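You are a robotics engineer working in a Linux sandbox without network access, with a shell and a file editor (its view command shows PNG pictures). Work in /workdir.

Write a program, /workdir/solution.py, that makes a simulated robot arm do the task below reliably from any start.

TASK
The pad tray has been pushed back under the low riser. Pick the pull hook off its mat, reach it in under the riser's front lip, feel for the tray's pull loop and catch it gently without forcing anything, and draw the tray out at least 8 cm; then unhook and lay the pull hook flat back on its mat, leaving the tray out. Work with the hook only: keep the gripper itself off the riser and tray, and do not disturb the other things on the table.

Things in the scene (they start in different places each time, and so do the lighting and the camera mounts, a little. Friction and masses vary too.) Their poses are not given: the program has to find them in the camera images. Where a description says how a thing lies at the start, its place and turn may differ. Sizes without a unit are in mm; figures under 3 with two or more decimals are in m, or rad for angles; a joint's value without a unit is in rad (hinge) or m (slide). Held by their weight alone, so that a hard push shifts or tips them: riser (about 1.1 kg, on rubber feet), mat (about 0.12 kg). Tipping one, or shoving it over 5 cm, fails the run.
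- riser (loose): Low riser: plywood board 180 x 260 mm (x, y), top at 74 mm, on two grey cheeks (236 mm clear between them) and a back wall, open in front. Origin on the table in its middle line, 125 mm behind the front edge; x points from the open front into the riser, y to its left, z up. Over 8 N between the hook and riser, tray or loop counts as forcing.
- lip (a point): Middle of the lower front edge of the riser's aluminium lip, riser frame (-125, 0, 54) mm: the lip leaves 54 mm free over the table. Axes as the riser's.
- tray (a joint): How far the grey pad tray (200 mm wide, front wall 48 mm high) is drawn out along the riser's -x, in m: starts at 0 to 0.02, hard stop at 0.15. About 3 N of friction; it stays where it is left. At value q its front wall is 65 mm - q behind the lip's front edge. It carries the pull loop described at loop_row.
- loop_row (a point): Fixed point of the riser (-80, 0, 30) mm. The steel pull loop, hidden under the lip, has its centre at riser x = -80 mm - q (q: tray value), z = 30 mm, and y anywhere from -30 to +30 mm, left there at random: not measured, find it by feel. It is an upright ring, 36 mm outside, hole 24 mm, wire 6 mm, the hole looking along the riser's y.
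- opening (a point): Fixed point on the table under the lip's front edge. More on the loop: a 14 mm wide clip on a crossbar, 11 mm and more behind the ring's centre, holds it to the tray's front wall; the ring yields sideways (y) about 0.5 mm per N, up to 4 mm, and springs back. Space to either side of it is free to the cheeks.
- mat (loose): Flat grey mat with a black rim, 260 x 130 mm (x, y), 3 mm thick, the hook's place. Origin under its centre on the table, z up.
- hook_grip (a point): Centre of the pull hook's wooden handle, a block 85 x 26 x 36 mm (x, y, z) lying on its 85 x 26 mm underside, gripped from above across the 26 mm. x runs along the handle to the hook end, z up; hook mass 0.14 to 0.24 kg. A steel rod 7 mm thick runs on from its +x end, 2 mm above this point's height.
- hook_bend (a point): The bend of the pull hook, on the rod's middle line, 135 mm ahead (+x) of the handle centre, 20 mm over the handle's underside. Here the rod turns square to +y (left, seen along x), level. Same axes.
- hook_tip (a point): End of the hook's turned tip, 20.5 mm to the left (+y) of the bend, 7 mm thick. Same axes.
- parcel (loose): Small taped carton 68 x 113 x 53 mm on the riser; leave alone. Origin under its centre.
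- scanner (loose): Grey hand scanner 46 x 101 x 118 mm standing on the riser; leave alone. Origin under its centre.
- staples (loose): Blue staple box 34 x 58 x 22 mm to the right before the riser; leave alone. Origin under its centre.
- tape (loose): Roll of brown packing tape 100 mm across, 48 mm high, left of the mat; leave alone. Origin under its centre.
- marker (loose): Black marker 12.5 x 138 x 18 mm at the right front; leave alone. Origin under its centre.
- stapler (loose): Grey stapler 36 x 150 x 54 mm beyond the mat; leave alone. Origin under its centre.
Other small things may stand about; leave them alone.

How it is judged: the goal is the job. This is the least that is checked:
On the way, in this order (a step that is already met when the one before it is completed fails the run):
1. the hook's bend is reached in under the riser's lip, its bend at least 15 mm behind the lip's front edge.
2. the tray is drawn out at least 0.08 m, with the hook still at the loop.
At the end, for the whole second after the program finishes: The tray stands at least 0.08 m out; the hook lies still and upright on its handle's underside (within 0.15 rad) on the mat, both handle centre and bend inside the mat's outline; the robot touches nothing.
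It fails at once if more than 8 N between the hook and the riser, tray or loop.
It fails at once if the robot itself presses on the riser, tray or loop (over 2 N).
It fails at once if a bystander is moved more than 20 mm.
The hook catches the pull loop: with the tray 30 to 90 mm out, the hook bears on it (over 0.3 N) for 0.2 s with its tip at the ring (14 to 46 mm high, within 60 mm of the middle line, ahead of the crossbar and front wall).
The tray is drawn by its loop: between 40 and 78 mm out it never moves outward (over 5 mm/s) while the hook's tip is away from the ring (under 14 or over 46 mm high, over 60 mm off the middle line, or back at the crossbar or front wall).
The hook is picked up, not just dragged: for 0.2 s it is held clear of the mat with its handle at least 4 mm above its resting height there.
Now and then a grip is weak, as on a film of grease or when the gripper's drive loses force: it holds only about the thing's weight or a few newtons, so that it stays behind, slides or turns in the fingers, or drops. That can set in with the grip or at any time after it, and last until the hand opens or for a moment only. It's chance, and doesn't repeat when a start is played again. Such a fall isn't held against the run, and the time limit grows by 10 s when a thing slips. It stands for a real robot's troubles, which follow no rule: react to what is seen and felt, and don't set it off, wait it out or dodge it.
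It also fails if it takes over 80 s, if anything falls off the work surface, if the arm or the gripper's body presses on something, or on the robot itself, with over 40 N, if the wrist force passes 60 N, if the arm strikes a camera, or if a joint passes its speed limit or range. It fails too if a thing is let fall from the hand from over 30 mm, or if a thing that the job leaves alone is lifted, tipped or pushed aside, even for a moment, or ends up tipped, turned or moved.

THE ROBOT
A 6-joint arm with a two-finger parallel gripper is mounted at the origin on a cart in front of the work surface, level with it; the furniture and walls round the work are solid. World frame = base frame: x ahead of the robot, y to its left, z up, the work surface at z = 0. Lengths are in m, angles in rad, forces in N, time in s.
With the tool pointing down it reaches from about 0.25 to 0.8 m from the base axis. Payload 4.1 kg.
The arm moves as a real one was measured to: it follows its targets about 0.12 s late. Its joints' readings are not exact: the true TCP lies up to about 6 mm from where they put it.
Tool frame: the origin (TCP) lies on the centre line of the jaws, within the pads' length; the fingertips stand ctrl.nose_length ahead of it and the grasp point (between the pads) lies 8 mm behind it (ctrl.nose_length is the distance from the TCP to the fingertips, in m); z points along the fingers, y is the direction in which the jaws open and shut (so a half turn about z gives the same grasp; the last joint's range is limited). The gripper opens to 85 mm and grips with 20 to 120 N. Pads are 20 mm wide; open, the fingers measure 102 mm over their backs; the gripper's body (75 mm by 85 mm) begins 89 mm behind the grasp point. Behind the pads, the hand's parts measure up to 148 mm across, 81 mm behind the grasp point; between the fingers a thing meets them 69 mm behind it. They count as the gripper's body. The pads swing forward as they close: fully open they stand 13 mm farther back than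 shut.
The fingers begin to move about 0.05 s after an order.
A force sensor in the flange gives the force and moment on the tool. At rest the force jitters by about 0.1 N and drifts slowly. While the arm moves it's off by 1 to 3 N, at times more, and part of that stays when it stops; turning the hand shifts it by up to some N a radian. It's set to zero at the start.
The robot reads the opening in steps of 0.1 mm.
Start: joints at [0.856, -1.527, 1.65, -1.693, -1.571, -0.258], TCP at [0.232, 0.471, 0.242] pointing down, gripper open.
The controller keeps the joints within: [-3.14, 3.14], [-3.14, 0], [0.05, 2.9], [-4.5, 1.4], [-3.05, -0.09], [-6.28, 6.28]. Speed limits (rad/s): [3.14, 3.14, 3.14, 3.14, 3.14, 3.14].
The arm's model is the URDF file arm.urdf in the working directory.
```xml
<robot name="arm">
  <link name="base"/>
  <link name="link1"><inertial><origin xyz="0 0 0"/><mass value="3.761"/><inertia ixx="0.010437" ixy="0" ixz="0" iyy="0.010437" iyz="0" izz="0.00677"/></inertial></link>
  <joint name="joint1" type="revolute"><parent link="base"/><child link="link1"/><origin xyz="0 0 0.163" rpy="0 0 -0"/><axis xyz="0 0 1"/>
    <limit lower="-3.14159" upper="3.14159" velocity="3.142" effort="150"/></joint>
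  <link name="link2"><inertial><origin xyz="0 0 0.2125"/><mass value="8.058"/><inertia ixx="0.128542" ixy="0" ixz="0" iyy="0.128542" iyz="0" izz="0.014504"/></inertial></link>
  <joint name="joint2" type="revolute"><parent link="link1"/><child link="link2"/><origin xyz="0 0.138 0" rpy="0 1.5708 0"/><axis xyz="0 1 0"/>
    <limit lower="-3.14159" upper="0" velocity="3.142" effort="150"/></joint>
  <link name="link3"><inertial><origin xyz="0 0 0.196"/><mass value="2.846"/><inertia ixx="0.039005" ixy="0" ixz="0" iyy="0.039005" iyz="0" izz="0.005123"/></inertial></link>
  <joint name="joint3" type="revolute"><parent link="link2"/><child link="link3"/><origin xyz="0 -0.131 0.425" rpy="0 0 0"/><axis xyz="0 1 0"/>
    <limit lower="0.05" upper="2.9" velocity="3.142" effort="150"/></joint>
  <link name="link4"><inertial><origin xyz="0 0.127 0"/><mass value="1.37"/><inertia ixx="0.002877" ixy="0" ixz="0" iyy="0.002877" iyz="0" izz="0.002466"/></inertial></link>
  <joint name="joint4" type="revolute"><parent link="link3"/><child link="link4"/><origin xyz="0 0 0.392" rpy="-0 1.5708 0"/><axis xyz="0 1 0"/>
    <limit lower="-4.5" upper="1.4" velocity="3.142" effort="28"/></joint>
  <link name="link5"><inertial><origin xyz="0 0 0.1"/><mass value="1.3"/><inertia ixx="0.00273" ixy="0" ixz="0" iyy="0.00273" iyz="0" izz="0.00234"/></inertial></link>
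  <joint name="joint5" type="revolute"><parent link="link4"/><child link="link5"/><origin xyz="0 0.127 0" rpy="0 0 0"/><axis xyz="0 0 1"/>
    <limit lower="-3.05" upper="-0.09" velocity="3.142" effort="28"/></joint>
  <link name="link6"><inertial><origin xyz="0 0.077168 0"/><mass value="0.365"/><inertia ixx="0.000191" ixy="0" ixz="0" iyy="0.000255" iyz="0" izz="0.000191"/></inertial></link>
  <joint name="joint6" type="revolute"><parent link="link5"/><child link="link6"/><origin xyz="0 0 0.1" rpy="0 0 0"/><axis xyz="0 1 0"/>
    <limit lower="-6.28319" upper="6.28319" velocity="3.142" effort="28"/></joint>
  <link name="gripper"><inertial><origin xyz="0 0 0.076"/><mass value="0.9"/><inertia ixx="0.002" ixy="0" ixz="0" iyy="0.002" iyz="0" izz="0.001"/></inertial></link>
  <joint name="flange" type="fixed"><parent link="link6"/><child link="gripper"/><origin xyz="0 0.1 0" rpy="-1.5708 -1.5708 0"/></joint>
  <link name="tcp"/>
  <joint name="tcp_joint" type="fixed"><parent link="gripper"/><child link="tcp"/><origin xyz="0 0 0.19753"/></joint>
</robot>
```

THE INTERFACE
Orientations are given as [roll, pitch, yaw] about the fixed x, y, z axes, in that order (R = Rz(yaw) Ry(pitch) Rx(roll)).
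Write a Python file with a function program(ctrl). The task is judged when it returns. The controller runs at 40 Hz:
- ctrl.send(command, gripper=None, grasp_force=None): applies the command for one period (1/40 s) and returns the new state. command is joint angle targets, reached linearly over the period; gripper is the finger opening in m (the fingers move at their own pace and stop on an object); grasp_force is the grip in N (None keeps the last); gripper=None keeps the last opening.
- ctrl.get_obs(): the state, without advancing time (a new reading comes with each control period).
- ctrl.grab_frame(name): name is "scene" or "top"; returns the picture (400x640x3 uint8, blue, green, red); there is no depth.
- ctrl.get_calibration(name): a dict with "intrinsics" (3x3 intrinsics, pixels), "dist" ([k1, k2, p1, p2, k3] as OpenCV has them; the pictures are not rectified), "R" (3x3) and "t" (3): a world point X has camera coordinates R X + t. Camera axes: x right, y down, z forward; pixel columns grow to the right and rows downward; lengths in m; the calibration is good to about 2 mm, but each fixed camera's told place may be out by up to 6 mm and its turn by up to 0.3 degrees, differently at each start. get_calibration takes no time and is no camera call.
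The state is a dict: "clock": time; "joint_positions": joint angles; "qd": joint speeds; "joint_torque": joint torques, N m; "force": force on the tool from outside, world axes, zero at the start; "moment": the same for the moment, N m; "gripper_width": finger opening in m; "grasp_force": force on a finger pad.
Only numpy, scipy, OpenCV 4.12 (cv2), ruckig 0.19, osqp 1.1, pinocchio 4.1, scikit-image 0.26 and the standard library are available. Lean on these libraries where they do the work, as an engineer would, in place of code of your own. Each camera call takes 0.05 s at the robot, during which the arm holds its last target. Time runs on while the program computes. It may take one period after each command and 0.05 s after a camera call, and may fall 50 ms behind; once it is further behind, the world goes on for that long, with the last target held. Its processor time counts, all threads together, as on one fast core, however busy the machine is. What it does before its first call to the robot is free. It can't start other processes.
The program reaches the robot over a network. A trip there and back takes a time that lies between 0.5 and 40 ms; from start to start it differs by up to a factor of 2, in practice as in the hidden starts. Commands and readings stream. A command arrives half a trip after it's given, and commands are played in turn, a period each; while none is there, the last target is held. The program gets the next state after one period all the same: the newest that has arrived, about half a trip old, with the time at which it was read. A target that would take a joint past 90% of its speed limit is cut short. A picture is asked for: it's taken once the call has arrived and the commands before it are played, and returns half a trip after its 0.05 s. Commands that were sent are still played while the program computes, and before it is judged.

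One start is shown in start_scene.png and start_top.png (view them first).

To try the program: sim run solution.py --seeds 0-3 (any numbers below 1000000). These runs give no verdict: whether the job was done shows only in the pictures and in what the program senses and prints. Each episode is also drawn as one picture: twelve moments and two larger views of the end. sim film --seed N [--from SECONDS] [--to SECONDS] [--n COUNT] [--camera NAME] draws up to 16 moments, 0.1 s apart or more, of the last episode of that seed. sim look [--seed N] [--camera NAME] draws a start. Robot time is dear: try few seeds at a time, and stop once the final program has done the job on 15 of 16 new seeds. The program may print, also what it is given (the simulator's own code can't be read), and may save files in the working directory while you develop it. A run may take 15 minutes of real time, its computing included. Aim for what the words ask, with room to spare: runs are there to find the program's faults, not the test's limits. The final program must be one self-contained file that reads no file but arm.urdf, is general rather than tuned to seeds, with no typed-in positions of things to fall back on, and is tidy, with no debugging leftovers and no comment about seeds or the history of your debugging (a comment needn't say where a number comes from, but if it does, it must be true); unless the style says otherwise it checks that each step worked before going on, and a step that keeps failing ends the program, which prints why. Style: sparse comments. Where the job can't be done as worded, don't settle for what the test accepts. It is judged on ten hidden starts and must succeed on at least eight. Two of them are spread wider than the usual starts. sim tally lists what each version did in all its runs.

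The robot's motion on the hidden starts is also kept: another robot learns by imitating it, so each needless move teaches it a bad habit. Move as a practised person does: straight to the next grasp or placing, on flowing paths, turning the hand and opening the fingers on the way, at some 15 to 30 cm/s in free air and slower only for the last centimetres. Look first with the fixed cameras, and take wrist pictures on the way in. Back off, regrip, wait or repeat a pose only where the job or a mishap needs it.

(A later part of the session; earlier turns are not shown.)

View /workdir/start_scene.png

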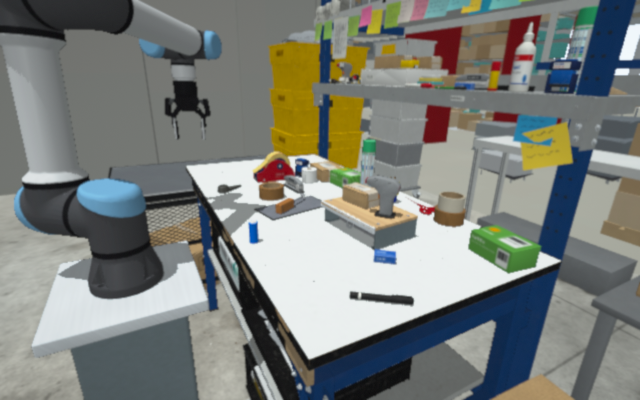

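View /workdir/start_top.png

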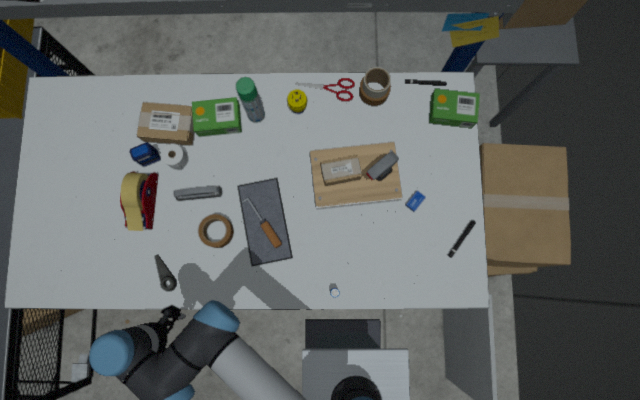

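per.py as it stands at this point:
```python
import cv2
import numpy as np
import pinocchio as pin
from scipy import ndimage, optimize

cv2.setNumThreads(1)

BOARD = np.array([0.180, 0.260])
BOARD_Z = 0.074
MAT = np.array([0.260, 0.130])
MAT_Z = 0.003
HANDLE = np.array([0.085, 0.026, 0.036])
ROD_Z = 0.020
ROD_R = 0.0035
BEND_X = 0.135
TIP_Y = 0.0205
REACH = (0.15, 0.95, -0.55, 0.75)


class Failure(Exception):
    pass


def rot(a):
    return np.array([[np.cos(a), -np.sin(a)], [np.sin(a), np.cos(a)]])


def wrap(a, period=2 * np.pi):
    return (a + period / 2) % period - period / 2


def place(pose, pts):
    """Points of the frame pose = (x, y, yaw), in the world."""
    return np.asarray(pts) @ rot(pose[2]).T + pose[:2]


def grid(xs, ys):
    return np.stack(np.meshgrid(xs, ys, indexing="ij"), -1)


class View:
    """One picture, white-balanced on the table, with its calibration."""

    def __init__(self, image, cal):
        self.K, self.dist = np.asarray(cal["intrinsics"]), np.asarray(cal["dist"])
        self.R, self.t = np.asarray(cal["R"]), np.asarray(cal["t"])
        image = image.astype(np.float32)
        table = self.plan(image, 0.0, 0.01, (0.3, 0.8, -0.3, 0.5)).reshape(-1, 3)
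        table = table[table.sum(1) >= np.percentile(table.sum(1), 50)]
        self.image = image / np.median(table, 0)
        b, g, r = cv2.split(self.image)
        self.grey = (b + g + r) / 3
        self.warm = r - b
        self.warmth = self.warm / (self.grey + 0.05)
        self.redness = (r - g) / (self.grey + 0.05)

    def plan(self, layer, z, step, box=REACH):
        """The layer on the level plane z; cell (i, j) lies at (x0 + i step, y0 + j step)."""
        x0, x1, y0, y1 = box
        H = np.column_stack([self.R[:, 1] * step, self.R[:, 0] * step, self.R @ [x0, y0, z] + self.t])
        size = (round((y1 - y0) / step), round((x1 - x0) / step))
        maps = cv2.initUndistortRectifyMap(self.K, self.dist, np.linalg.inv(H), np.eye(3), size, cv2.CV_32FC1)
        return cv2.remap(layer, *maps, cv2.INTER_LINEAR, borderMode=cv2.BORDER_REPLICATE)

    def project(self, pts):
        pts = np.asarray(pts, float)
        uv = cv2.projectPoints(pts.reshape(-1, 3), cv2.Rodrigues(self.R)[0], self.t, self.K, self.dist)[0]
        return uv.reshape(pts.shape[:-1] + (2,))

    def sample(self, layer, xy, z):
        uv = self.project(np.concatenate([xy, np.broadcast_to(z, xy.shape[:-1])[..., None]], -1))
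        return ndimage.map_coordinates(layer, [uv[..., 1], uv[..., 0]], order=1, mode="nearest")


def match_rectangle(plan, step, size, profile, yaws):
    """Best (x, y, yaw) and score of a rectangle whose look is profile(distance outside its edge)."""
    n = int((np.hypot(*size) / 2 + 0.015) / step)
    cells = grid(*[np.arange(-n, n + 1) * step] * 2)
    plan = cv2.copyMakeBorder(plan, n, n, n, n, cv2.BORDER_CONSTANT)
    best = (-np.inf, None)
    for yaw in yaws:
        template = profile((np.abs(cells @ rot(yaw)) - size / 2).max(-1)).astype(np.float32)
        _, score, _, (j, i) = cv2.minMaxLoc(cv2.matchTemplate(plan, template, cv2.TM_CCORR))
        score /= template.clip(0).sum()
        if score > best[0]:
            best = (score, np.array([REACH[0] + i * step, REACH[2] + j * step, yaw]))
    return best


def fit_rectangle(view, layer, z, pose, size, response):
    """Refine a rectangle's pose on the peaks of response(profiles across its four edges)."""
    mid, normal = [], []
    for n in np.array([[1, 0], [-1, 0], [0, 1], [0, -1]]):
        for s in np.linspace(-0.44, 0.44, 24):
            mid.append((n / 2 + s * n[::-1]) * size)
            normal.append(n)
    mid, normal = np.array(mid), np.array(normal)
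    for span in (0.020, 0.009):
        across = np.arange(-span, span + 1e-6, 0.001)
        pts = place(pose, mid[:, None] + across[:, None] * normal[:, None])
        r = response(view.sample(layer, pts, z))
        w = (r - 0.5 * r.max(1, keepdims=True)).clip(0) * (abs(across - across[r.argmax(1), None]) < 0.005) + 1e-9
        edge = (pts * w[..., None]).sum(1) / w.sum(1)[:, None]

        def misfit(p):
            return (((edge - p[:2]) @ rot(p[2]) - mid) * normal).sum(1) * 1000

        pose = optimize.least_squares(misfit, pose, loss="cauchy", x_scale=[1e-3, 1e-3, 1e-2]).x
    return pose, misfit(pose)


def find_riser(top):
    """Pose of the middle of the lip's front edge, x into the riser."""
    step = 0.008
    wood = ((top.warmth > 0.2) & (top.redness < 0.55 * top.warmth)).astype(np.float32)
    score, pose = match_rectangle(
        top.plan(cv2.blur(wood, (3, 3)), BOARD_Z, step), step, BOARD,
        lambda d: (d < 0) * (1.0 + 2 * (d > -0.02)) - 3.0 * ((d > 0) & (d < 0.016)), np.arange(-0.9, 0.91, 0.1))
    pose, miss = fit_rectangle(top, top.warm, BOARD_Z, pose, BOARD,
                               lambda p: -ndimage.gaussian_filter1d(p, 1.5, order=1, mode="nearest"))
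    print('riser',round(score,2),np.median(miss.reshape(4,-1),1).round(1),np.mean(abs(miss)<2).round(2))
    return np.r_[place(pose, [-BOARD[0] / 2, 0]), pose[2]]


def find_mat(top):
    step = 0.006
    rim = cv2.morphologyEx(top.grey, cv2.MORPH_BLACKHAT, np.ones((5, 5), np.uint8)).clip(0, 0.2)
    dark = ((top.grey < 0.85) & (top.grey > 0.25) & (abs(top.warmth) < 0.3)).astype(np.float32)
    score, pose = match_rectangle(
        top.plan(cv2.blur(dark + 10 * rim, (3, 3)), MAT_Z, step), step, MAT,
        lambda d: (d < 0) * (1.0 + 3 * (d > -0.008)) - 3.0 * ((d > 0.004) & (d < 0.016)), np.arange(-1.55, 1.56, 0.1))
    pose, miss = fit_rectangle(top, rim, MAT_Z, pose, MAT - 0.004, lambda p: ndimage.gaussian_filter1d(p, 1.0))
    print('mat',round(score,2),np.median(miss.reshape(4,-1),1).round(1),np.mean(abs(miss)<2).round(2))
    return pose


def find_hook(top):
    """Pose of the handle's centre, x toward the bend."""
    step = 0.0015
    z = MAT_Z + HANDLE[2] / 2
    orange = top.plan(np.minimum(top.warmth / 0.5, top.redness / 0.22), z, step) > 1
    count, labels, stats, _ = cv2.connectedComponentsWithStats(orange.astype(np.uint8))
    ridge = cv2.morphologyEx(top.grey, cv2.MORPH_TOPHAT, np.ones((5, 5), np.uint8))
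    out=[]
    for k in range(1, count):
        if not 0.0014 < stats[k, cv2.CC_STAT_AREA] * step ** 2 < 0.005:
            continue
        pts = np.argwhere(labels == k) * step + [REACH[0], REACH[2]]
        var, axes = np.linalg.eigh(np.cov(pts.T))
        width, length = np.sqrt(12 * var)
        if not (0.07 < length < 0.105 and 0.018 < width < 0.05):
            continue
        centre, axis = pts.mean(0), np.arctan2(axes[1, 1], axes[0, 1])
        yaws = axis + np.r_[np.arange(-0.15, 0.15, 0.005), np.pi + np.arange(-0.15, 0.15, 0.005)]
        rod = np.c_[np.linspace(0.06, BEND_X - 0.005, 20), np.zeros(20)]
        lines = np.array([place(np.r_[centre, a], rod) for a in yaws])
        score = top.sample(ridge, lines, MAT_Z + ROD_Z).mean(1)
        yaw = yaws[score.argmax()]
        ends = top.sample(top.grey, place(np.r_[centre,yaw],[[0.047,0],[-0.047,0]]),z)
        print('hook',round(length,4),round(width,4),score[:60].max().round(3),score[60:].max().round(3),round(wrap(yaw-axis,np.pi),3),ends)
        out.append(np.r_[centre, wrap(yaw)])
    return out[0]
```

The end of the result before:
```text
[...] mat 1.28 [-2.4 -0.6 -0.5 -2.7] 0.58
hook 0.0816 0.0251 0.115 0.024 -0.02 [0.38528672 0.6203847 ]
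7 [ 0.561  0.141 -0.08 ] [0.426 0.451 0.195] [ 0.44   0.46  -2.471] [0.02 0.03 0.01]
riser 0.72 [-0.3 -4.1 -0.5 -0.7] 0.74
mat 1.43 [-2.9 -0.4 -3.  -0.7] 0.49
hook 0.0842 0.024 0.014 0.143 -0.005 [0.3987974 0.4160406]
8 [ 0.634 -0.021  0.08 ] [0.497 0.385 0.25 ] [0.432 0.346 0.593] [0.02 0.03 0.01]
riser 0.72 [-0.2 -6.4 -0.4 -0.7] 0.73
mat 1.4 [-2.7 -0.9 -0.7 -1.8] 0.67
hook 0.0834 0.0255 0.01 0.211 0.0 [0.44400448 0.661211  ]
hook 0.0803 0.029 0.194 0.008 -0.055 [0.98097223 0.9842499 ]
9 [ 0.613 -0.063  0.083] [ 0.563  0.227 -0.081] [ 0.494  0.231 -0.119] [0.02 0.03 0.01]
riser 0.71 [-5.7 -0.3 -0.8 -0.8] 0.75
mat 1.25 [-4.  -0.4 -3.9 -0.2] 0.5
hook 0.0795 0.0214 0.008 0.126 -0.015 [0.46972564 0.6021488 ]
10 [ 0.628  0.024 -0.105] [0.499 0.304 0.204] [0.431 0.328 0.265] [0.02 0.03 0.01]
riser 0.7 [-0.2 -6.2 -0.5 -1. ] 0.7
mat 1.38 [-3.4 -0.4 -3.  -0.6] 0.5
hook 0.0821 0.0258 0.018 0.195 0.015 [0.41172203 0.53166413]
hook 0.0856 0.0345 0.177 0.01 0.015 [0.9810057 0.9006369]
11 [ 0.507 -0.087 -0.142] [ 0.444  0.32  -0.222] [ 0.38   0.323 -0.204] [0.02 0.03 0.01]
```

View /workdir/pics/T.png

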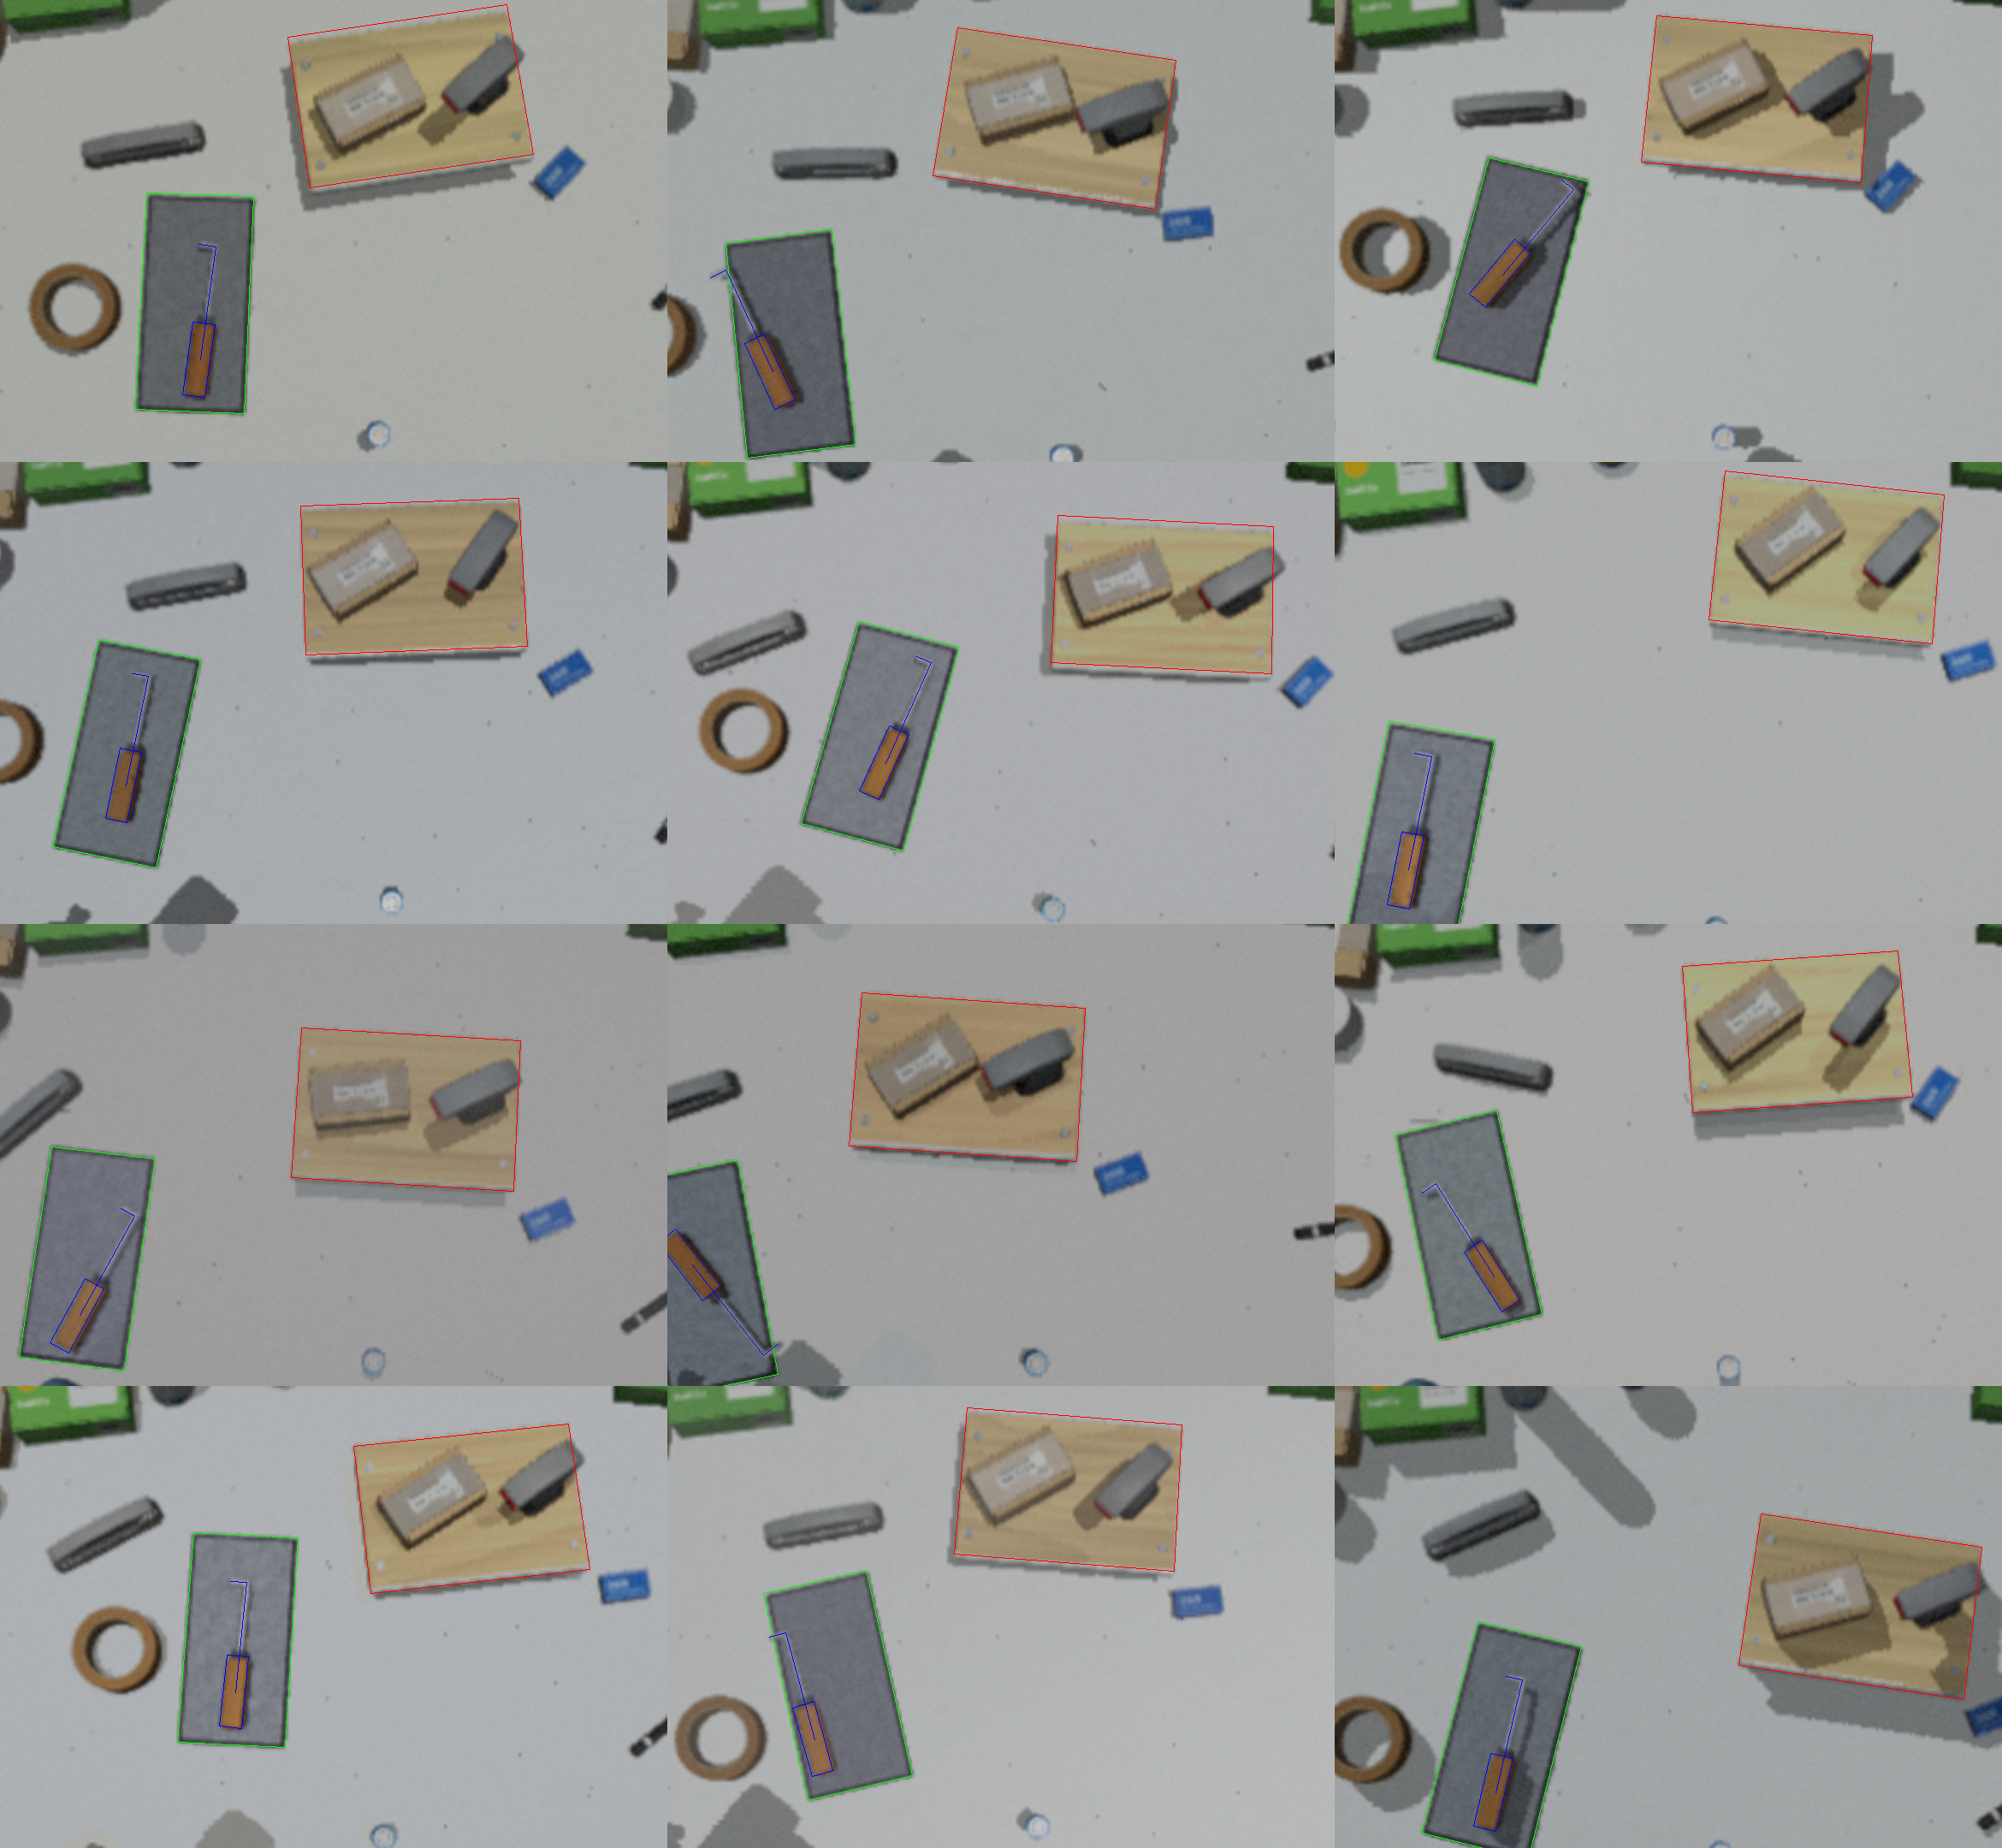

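```bash
cd /workdir; python3 - <<'E'
s=open('per.py').read()
s=s.replace("BOARD = np.array([0.180, 0.260])","WOOD = np.array([0.174, 0.259])\nLIP_WIDTH = 0.0055")
s=s.replace("step, BOARD,","step, WOOD,").replace("pose, BOARD,","pose, WOOD,").replace("[-BOARD[0] / 2, 0]","[-WOOD[0] / 2 - LIP_WIDTH, 0]").replace("MAT - 0.004","MAT - 0.008")
s=s.replace("        out.append(np.r_[centre, wrap(yaw)])","        if ends.min()<0.7: out.append(np.r_[centre, wrap(yaw)])")
open('per.py','w').write(s)
E
cat > log.py <<'E'


import pickle as _pk, os as _os, time as _time
_program = program
class _Spy:
    def __init__(s, c):
        s.c=c; s.rows=[]; s.frames=[]; s.nose_length=c.nose_length; s.marks=[]
    def send(s, q, gripper=None, grasp_force=None):
        o=s.c.send(q, gripper=gripper, grasp_force=grasp_force); s.rows.append((np.array(q),o)); return o
    def get_obs(s): return s.c.get_obs()
    def get_calibration(s,n): return s.c.get_calibration(n)
    def grab_frame(s,n):
        f=s.c.grab_frame(n); s.frames.append((n,len(s.rows),f)); return f
def program(ctrl):
    s=_Spy(ctrl)
    try: _program(s)
    finally:
        s.grab_frame('top'); s.grab_frame('scene')
        name='logs/%d.pkl'%(int(_time.time()*1000)%10**9+int(s.get_calibration('top')['t'][0]*1e6))
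        _pk.dump(dict(rows=s.rows,frames=s.frames,cal={n:s.get_calibration(n) for n in('top','scene')}),open(name,'wb'))
        print('LOG',name)
E
cat > exp1.py <<'E'

DT=0.025
class Arm:
    def __init__(s, ctrl):
        s.ctrl=ctrl
        s.model=pin.buildModelFromUrdf('arm.urdf'); s.data=s.model.createData(); s.tcp=s.model.getFrameId('tcp')
        s.obs=ctrl.get_obs(); s.q=np.array(s.obs['joint_positions']); s.pose=s.fk(s.q); s.F=[]
    def fk(s,q):
        pin.framesForwardKinematics(s.model,s.data,np.asarray(q)); T=s.data.oMf[s.tcp]
        return np.r_[T.translation,np.arctan2(T.rotation[1,0],T.rotation[0,0])]
    def step(s,pose,grip=None,force=None):
        goal=pin.SE3(pin.rpy.rpyToMatrix(np.pi,0,pose[3]),np.array(pose[:3]))
        for _ in range(3):
            J=pin.computeFrameJacobian(s.model,s.data,s.q,s.tcp)
            pin.framesForwardKinematics(s.model,s.data,s.q)
            s.q=s.q+np.linalg.solve(J,pin.log6(s.data.oMf[s.tcp].actInv(goal)).vector)
        s.pose=np.array(pose); s.obs=s.ctrl.send(s.q,gripper=grip,grasp_force=force); s.F.append(s.obs['force'])
    def hold(s,t,**k):
        for _ in range(round(t/DT)): s.step(s.pose,**k)
    def glide(s,legs,**k):
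        p0=s.pose.copy(); prev=p0; t=0; L=[]
        for p,T,ov in legs:
            t0=max(t-ov,0); L.append((p-prev,t0,T)); t=max(t,t0+T); prev=p
        for tt in np.arange(DT,t+DT,DT):
            p=p0.copy()
            for d,t0,T in L:
                u=np.clip((tt-t0)/T,0,1); p+=d*u**3*(10-15*u+6*u*u)
            s.step(p,**k)
    def feel(s,d,v,dist,th):
        f0=np.mean(s.F[-6:],0); p0=s.pose.copy(); x=0; i=0
        while x<dist:
            i+=1; x+=v*DT*min(1,i/8); s.step(p0+np.r_[d*x,0,0])
            if -(np.mean(s.F[-2:],0)-f0)[:2]@d>th: break
        m=s.fk(s.obs['joint_positions']); print('feel',len(s.F),x,(m-p0)[:2]@d)
        return (m-p0)[:2]@d
def program(ctrl):
    a=Arm(ctrl)
    top=View(ctrl.grab_frame('top'),ctrl.get_calibration('top')); ctrl.grab_frame('scene')
    r=find_riser(top);m=find_mat(top);h=find_hook(top); print(r,m,h,a.pose)
    yaw=a.pose[3]+wrap(h[2]-a.pose[3],np.pi); off=yaw-h[2]
    zg=0.003+0.019
    g=np.r_[h[:2],zg,yaw]; up=np.array([0,0,1.,0])
    a.glide([(g+.07*up,1.6,0),(g,1.0,.5)],grip=0.065)
    a.hold(.3); a.hold(.8,grip=0,force=80); print('w',a.obs['gripper_width'],a.obs['grasp_force'])
    def at(x,y,z=0.030): return np.r_[place(r,[x-BEND_X,y]),zg+z-0.023,r[2]+off]
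    a.glide([(g+.05*up,.8,0),(at(-.03,-.07)+.04*up,2,.4),(at(-.02,-.07),.8,.4)])
    a.hold(.5); ctrl.grab_frame('top'); ctrl.grab_frame('scene')
    a.glide([(at(.025,-.07),.8,0)]); a.hold(.5)
    ex,ey=rot(r[2]).T
    x=.025+a.feel(ex,.008,.05,2.0); print('wall',x)
    a.glide([(at(x-.0175,-.07),.5,0)]); a.hold(.5); x-=.0175
    y=-.07+a.feel(ey,.012,.115,2.0); print('ring',y)
    a.glide([(at(x,y-.003),.3,0)]); a.hold(.5);ctrl.grab_frame('top'); ctrl.grab_frame('scene')
    a.glide([(at(-.06,y-.003),3,0)]); a.hold(.5);ctrl.grab_frame('top'); ctrl.grab_frame('scene')
    a.glide([(at(-.054,y-.003),.5,0),(at(-.054,y-.04),.8,.1),(at(-.09,y-.04,.1),1,.2)])
    p=np.r_[place(m,[-.045,0]),zg,m[2]+off]
    a.glide([(p+.07*up,2,0),(p+.008*up,1,.4),(p-.001*up,1,0)]); a.hold(.3); a.hold(.6,grip=.06)
    a.glide([(p+.1*up,1,0)])
E
mkdir -p logs; cat per.py exp1.py log.py > dev.py; sim run dev.py --seeds 4-4; ls pics
```

```text
seed 4: ran (33.08 s)
  peaks (forces smoothed over 0.04 s; joint_speed as a share of its limit): {'wrist_N': 35.76, 'joint_speed': 0.38}
  printed:
    riser 0.73 [-0.1 -0.4 -0.7 -0.8] 0.97
    mat 1.4 [-0.4 -0.3 -0.  -0. ] 1.0
    hook 0.0815 0.0269 0.011 0.138 0.02 [0.4384514 0.6176368]
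    hook 0.087 0.0353 0.19 0.008 0.005 [0.98235595 0.98506945]
    [ 0.647013   -0.06732833 -0.13104919] [ 0.4303788   0.41042919 -0.20274719] [ 0.39434756  0.42013567 -0.19871316] [0.23155954 0.47115873 0.24214848 1.11399967]
    w 0.022475 79.0369300916791
    feel 460 0.028899999999999936 0.02765523503222989
    wall 0.052655235032229894
    feel 776 0.0817499999999999 0.08017595671816723
    ring 0.01017595671816722
    LOG logs/220008987.pkl
seed 4 drawn, picture: /workdir/pics/film_13_4.png
1 run
O.png
S.png
T.png
Z.png
film_13_4.png
look_1.png
look_2.png
```

View /workdir/pics/film_13_4.png

```bash
cd /workdir; python3 -c "import matplotlib; print(matplotlib.__version__)"; cat > pl.py <<'E'
import pickle,sys,numpy as np,cv2,pinocchio as pin
M=pin.buildModelFromUrdf('arm.urdf');D=M.createData();I=M.getFrameId('tcp')
def fk(q):
    pin.framesForwardKinematics(M,D,np.asarray(q));return D.oMf[I].translation.copy()
def load(f):
    d=pickle.load(open(f,'rb'));R=d['rows']
    for k in R[0][1]: d[k]=np.array([o[k] for _,o in R])
    d['cmd']=np.array([fk(q) for q,_ in R]);d['pos']=np.array([fk(q) for q in d['joint_positions']])
    return d
def panel(t,Y,name,W=1800,H=230):
    im=np.full((H,W,3),255,'u1');Y=Y.reshape(len(t),-1);lo,hi=Y.min(),Y.max()+1e-9
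    X=(t-t[0])/(t[-1]-t[0])*(W-70)+60
    for s in np.arange(np.ceil(t[0]),t[-1]):
        x=int((s-t[0])/(t[-1]-t[0])*(W-70)+60);cv2.line(im,(x,0),(x,H),(225,)*3);cv2.putText(im,'%d'%s,(x,H-2),0,.4,(0,0,0))
    for v in np.linspace(lo,hi,6):
        y=int(H-15-(v-lo)/(hi-lo)*(H-30));cv2.line(im,(60,y),(W,y),(225,)*3);cv2.putText(im,'%.3f'%v,(0,y),0,.4,(0,0,0))
    for k,c in zip(range(Y.shape[1]),[(0,0,255),(0,160,0),(255,0,0)]):
        cv2.polylines(im,[np.c_[X,H-15-(Y[:,k]-lo)/(hi-lo)*(H-30)].astype('i4')],False,c,1,cv2.LINE_AA)
    cv2.putText(im,name,(70,14),0,.5,(0,0,0));return im
if __name__=='__main__':
    d=load(sys.argv[1]);t=d['clock'];a,b=(map(float,sys.argv[2:4]) if len(sys.argv)>2 else (0,999));s=(t>a)&(t<b)
    cv2.imwrite('pics/P.png',np.vstack([panel(t[s],y[s],n) for n,y in [('pos',d['pos']-d['pos'][s][0]),('F',d['force'].clip(-9,9)),('M',d['moment']),('w',d['gripper_width'].clip(0,.03)),('gf',d['grasp_force'])]]))
E
python3 pl.py logs/220008987.pkl
```

View /workdir/pics/P.png

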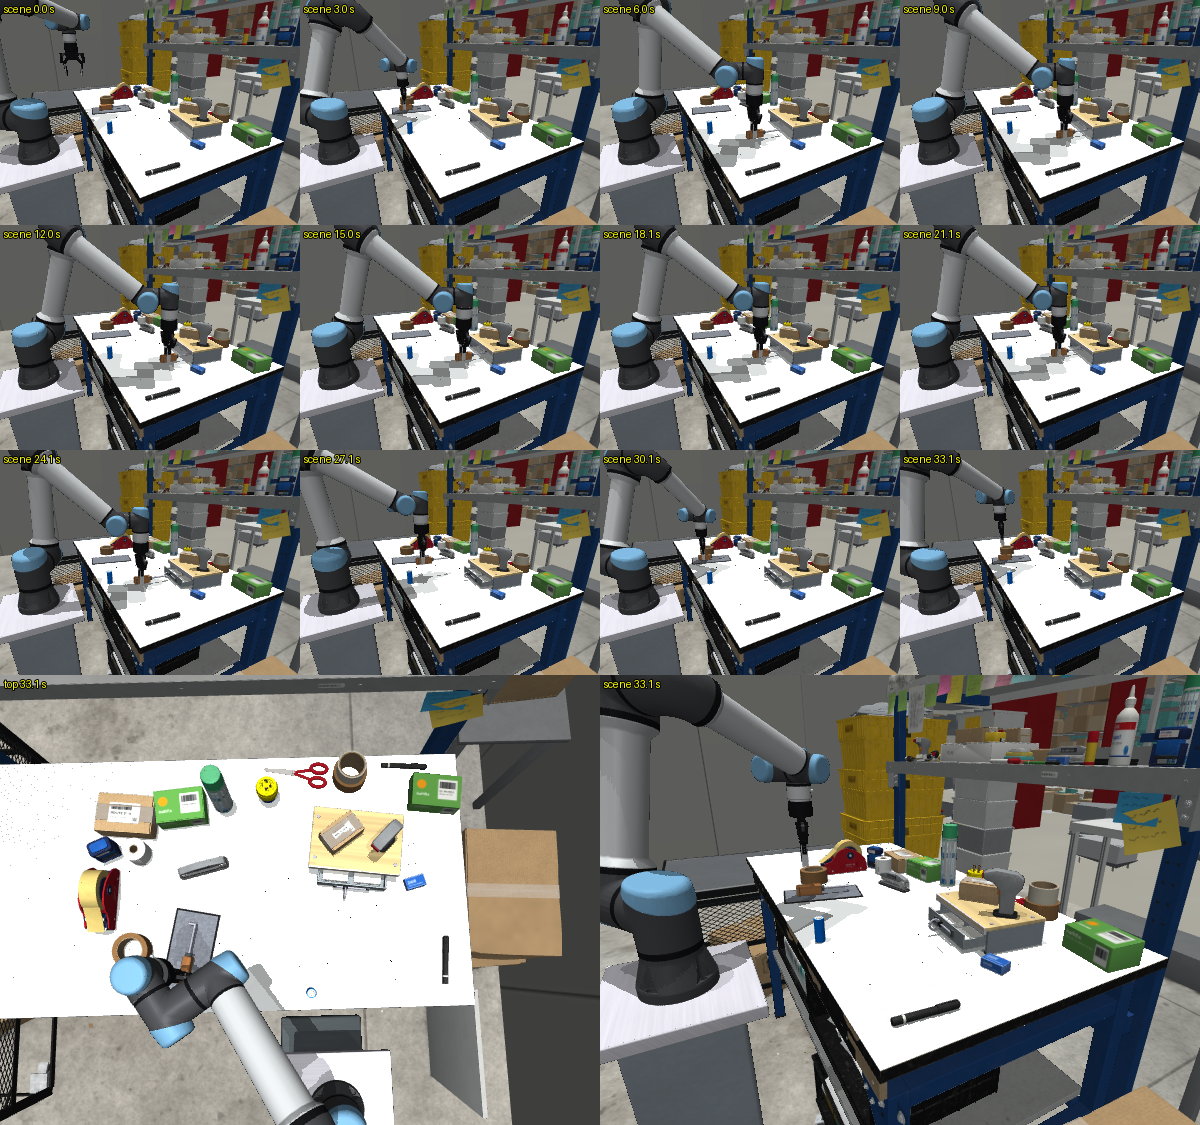

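```text
Traceback (most recent call last):
  File "<string>", line 1, in <module>
    import matplotlib; print(matplotlib.__version__)
    ^^^^^^^^^^^^^^^^^
ModuleNotFoundError: No module named 'matplotlib'
```

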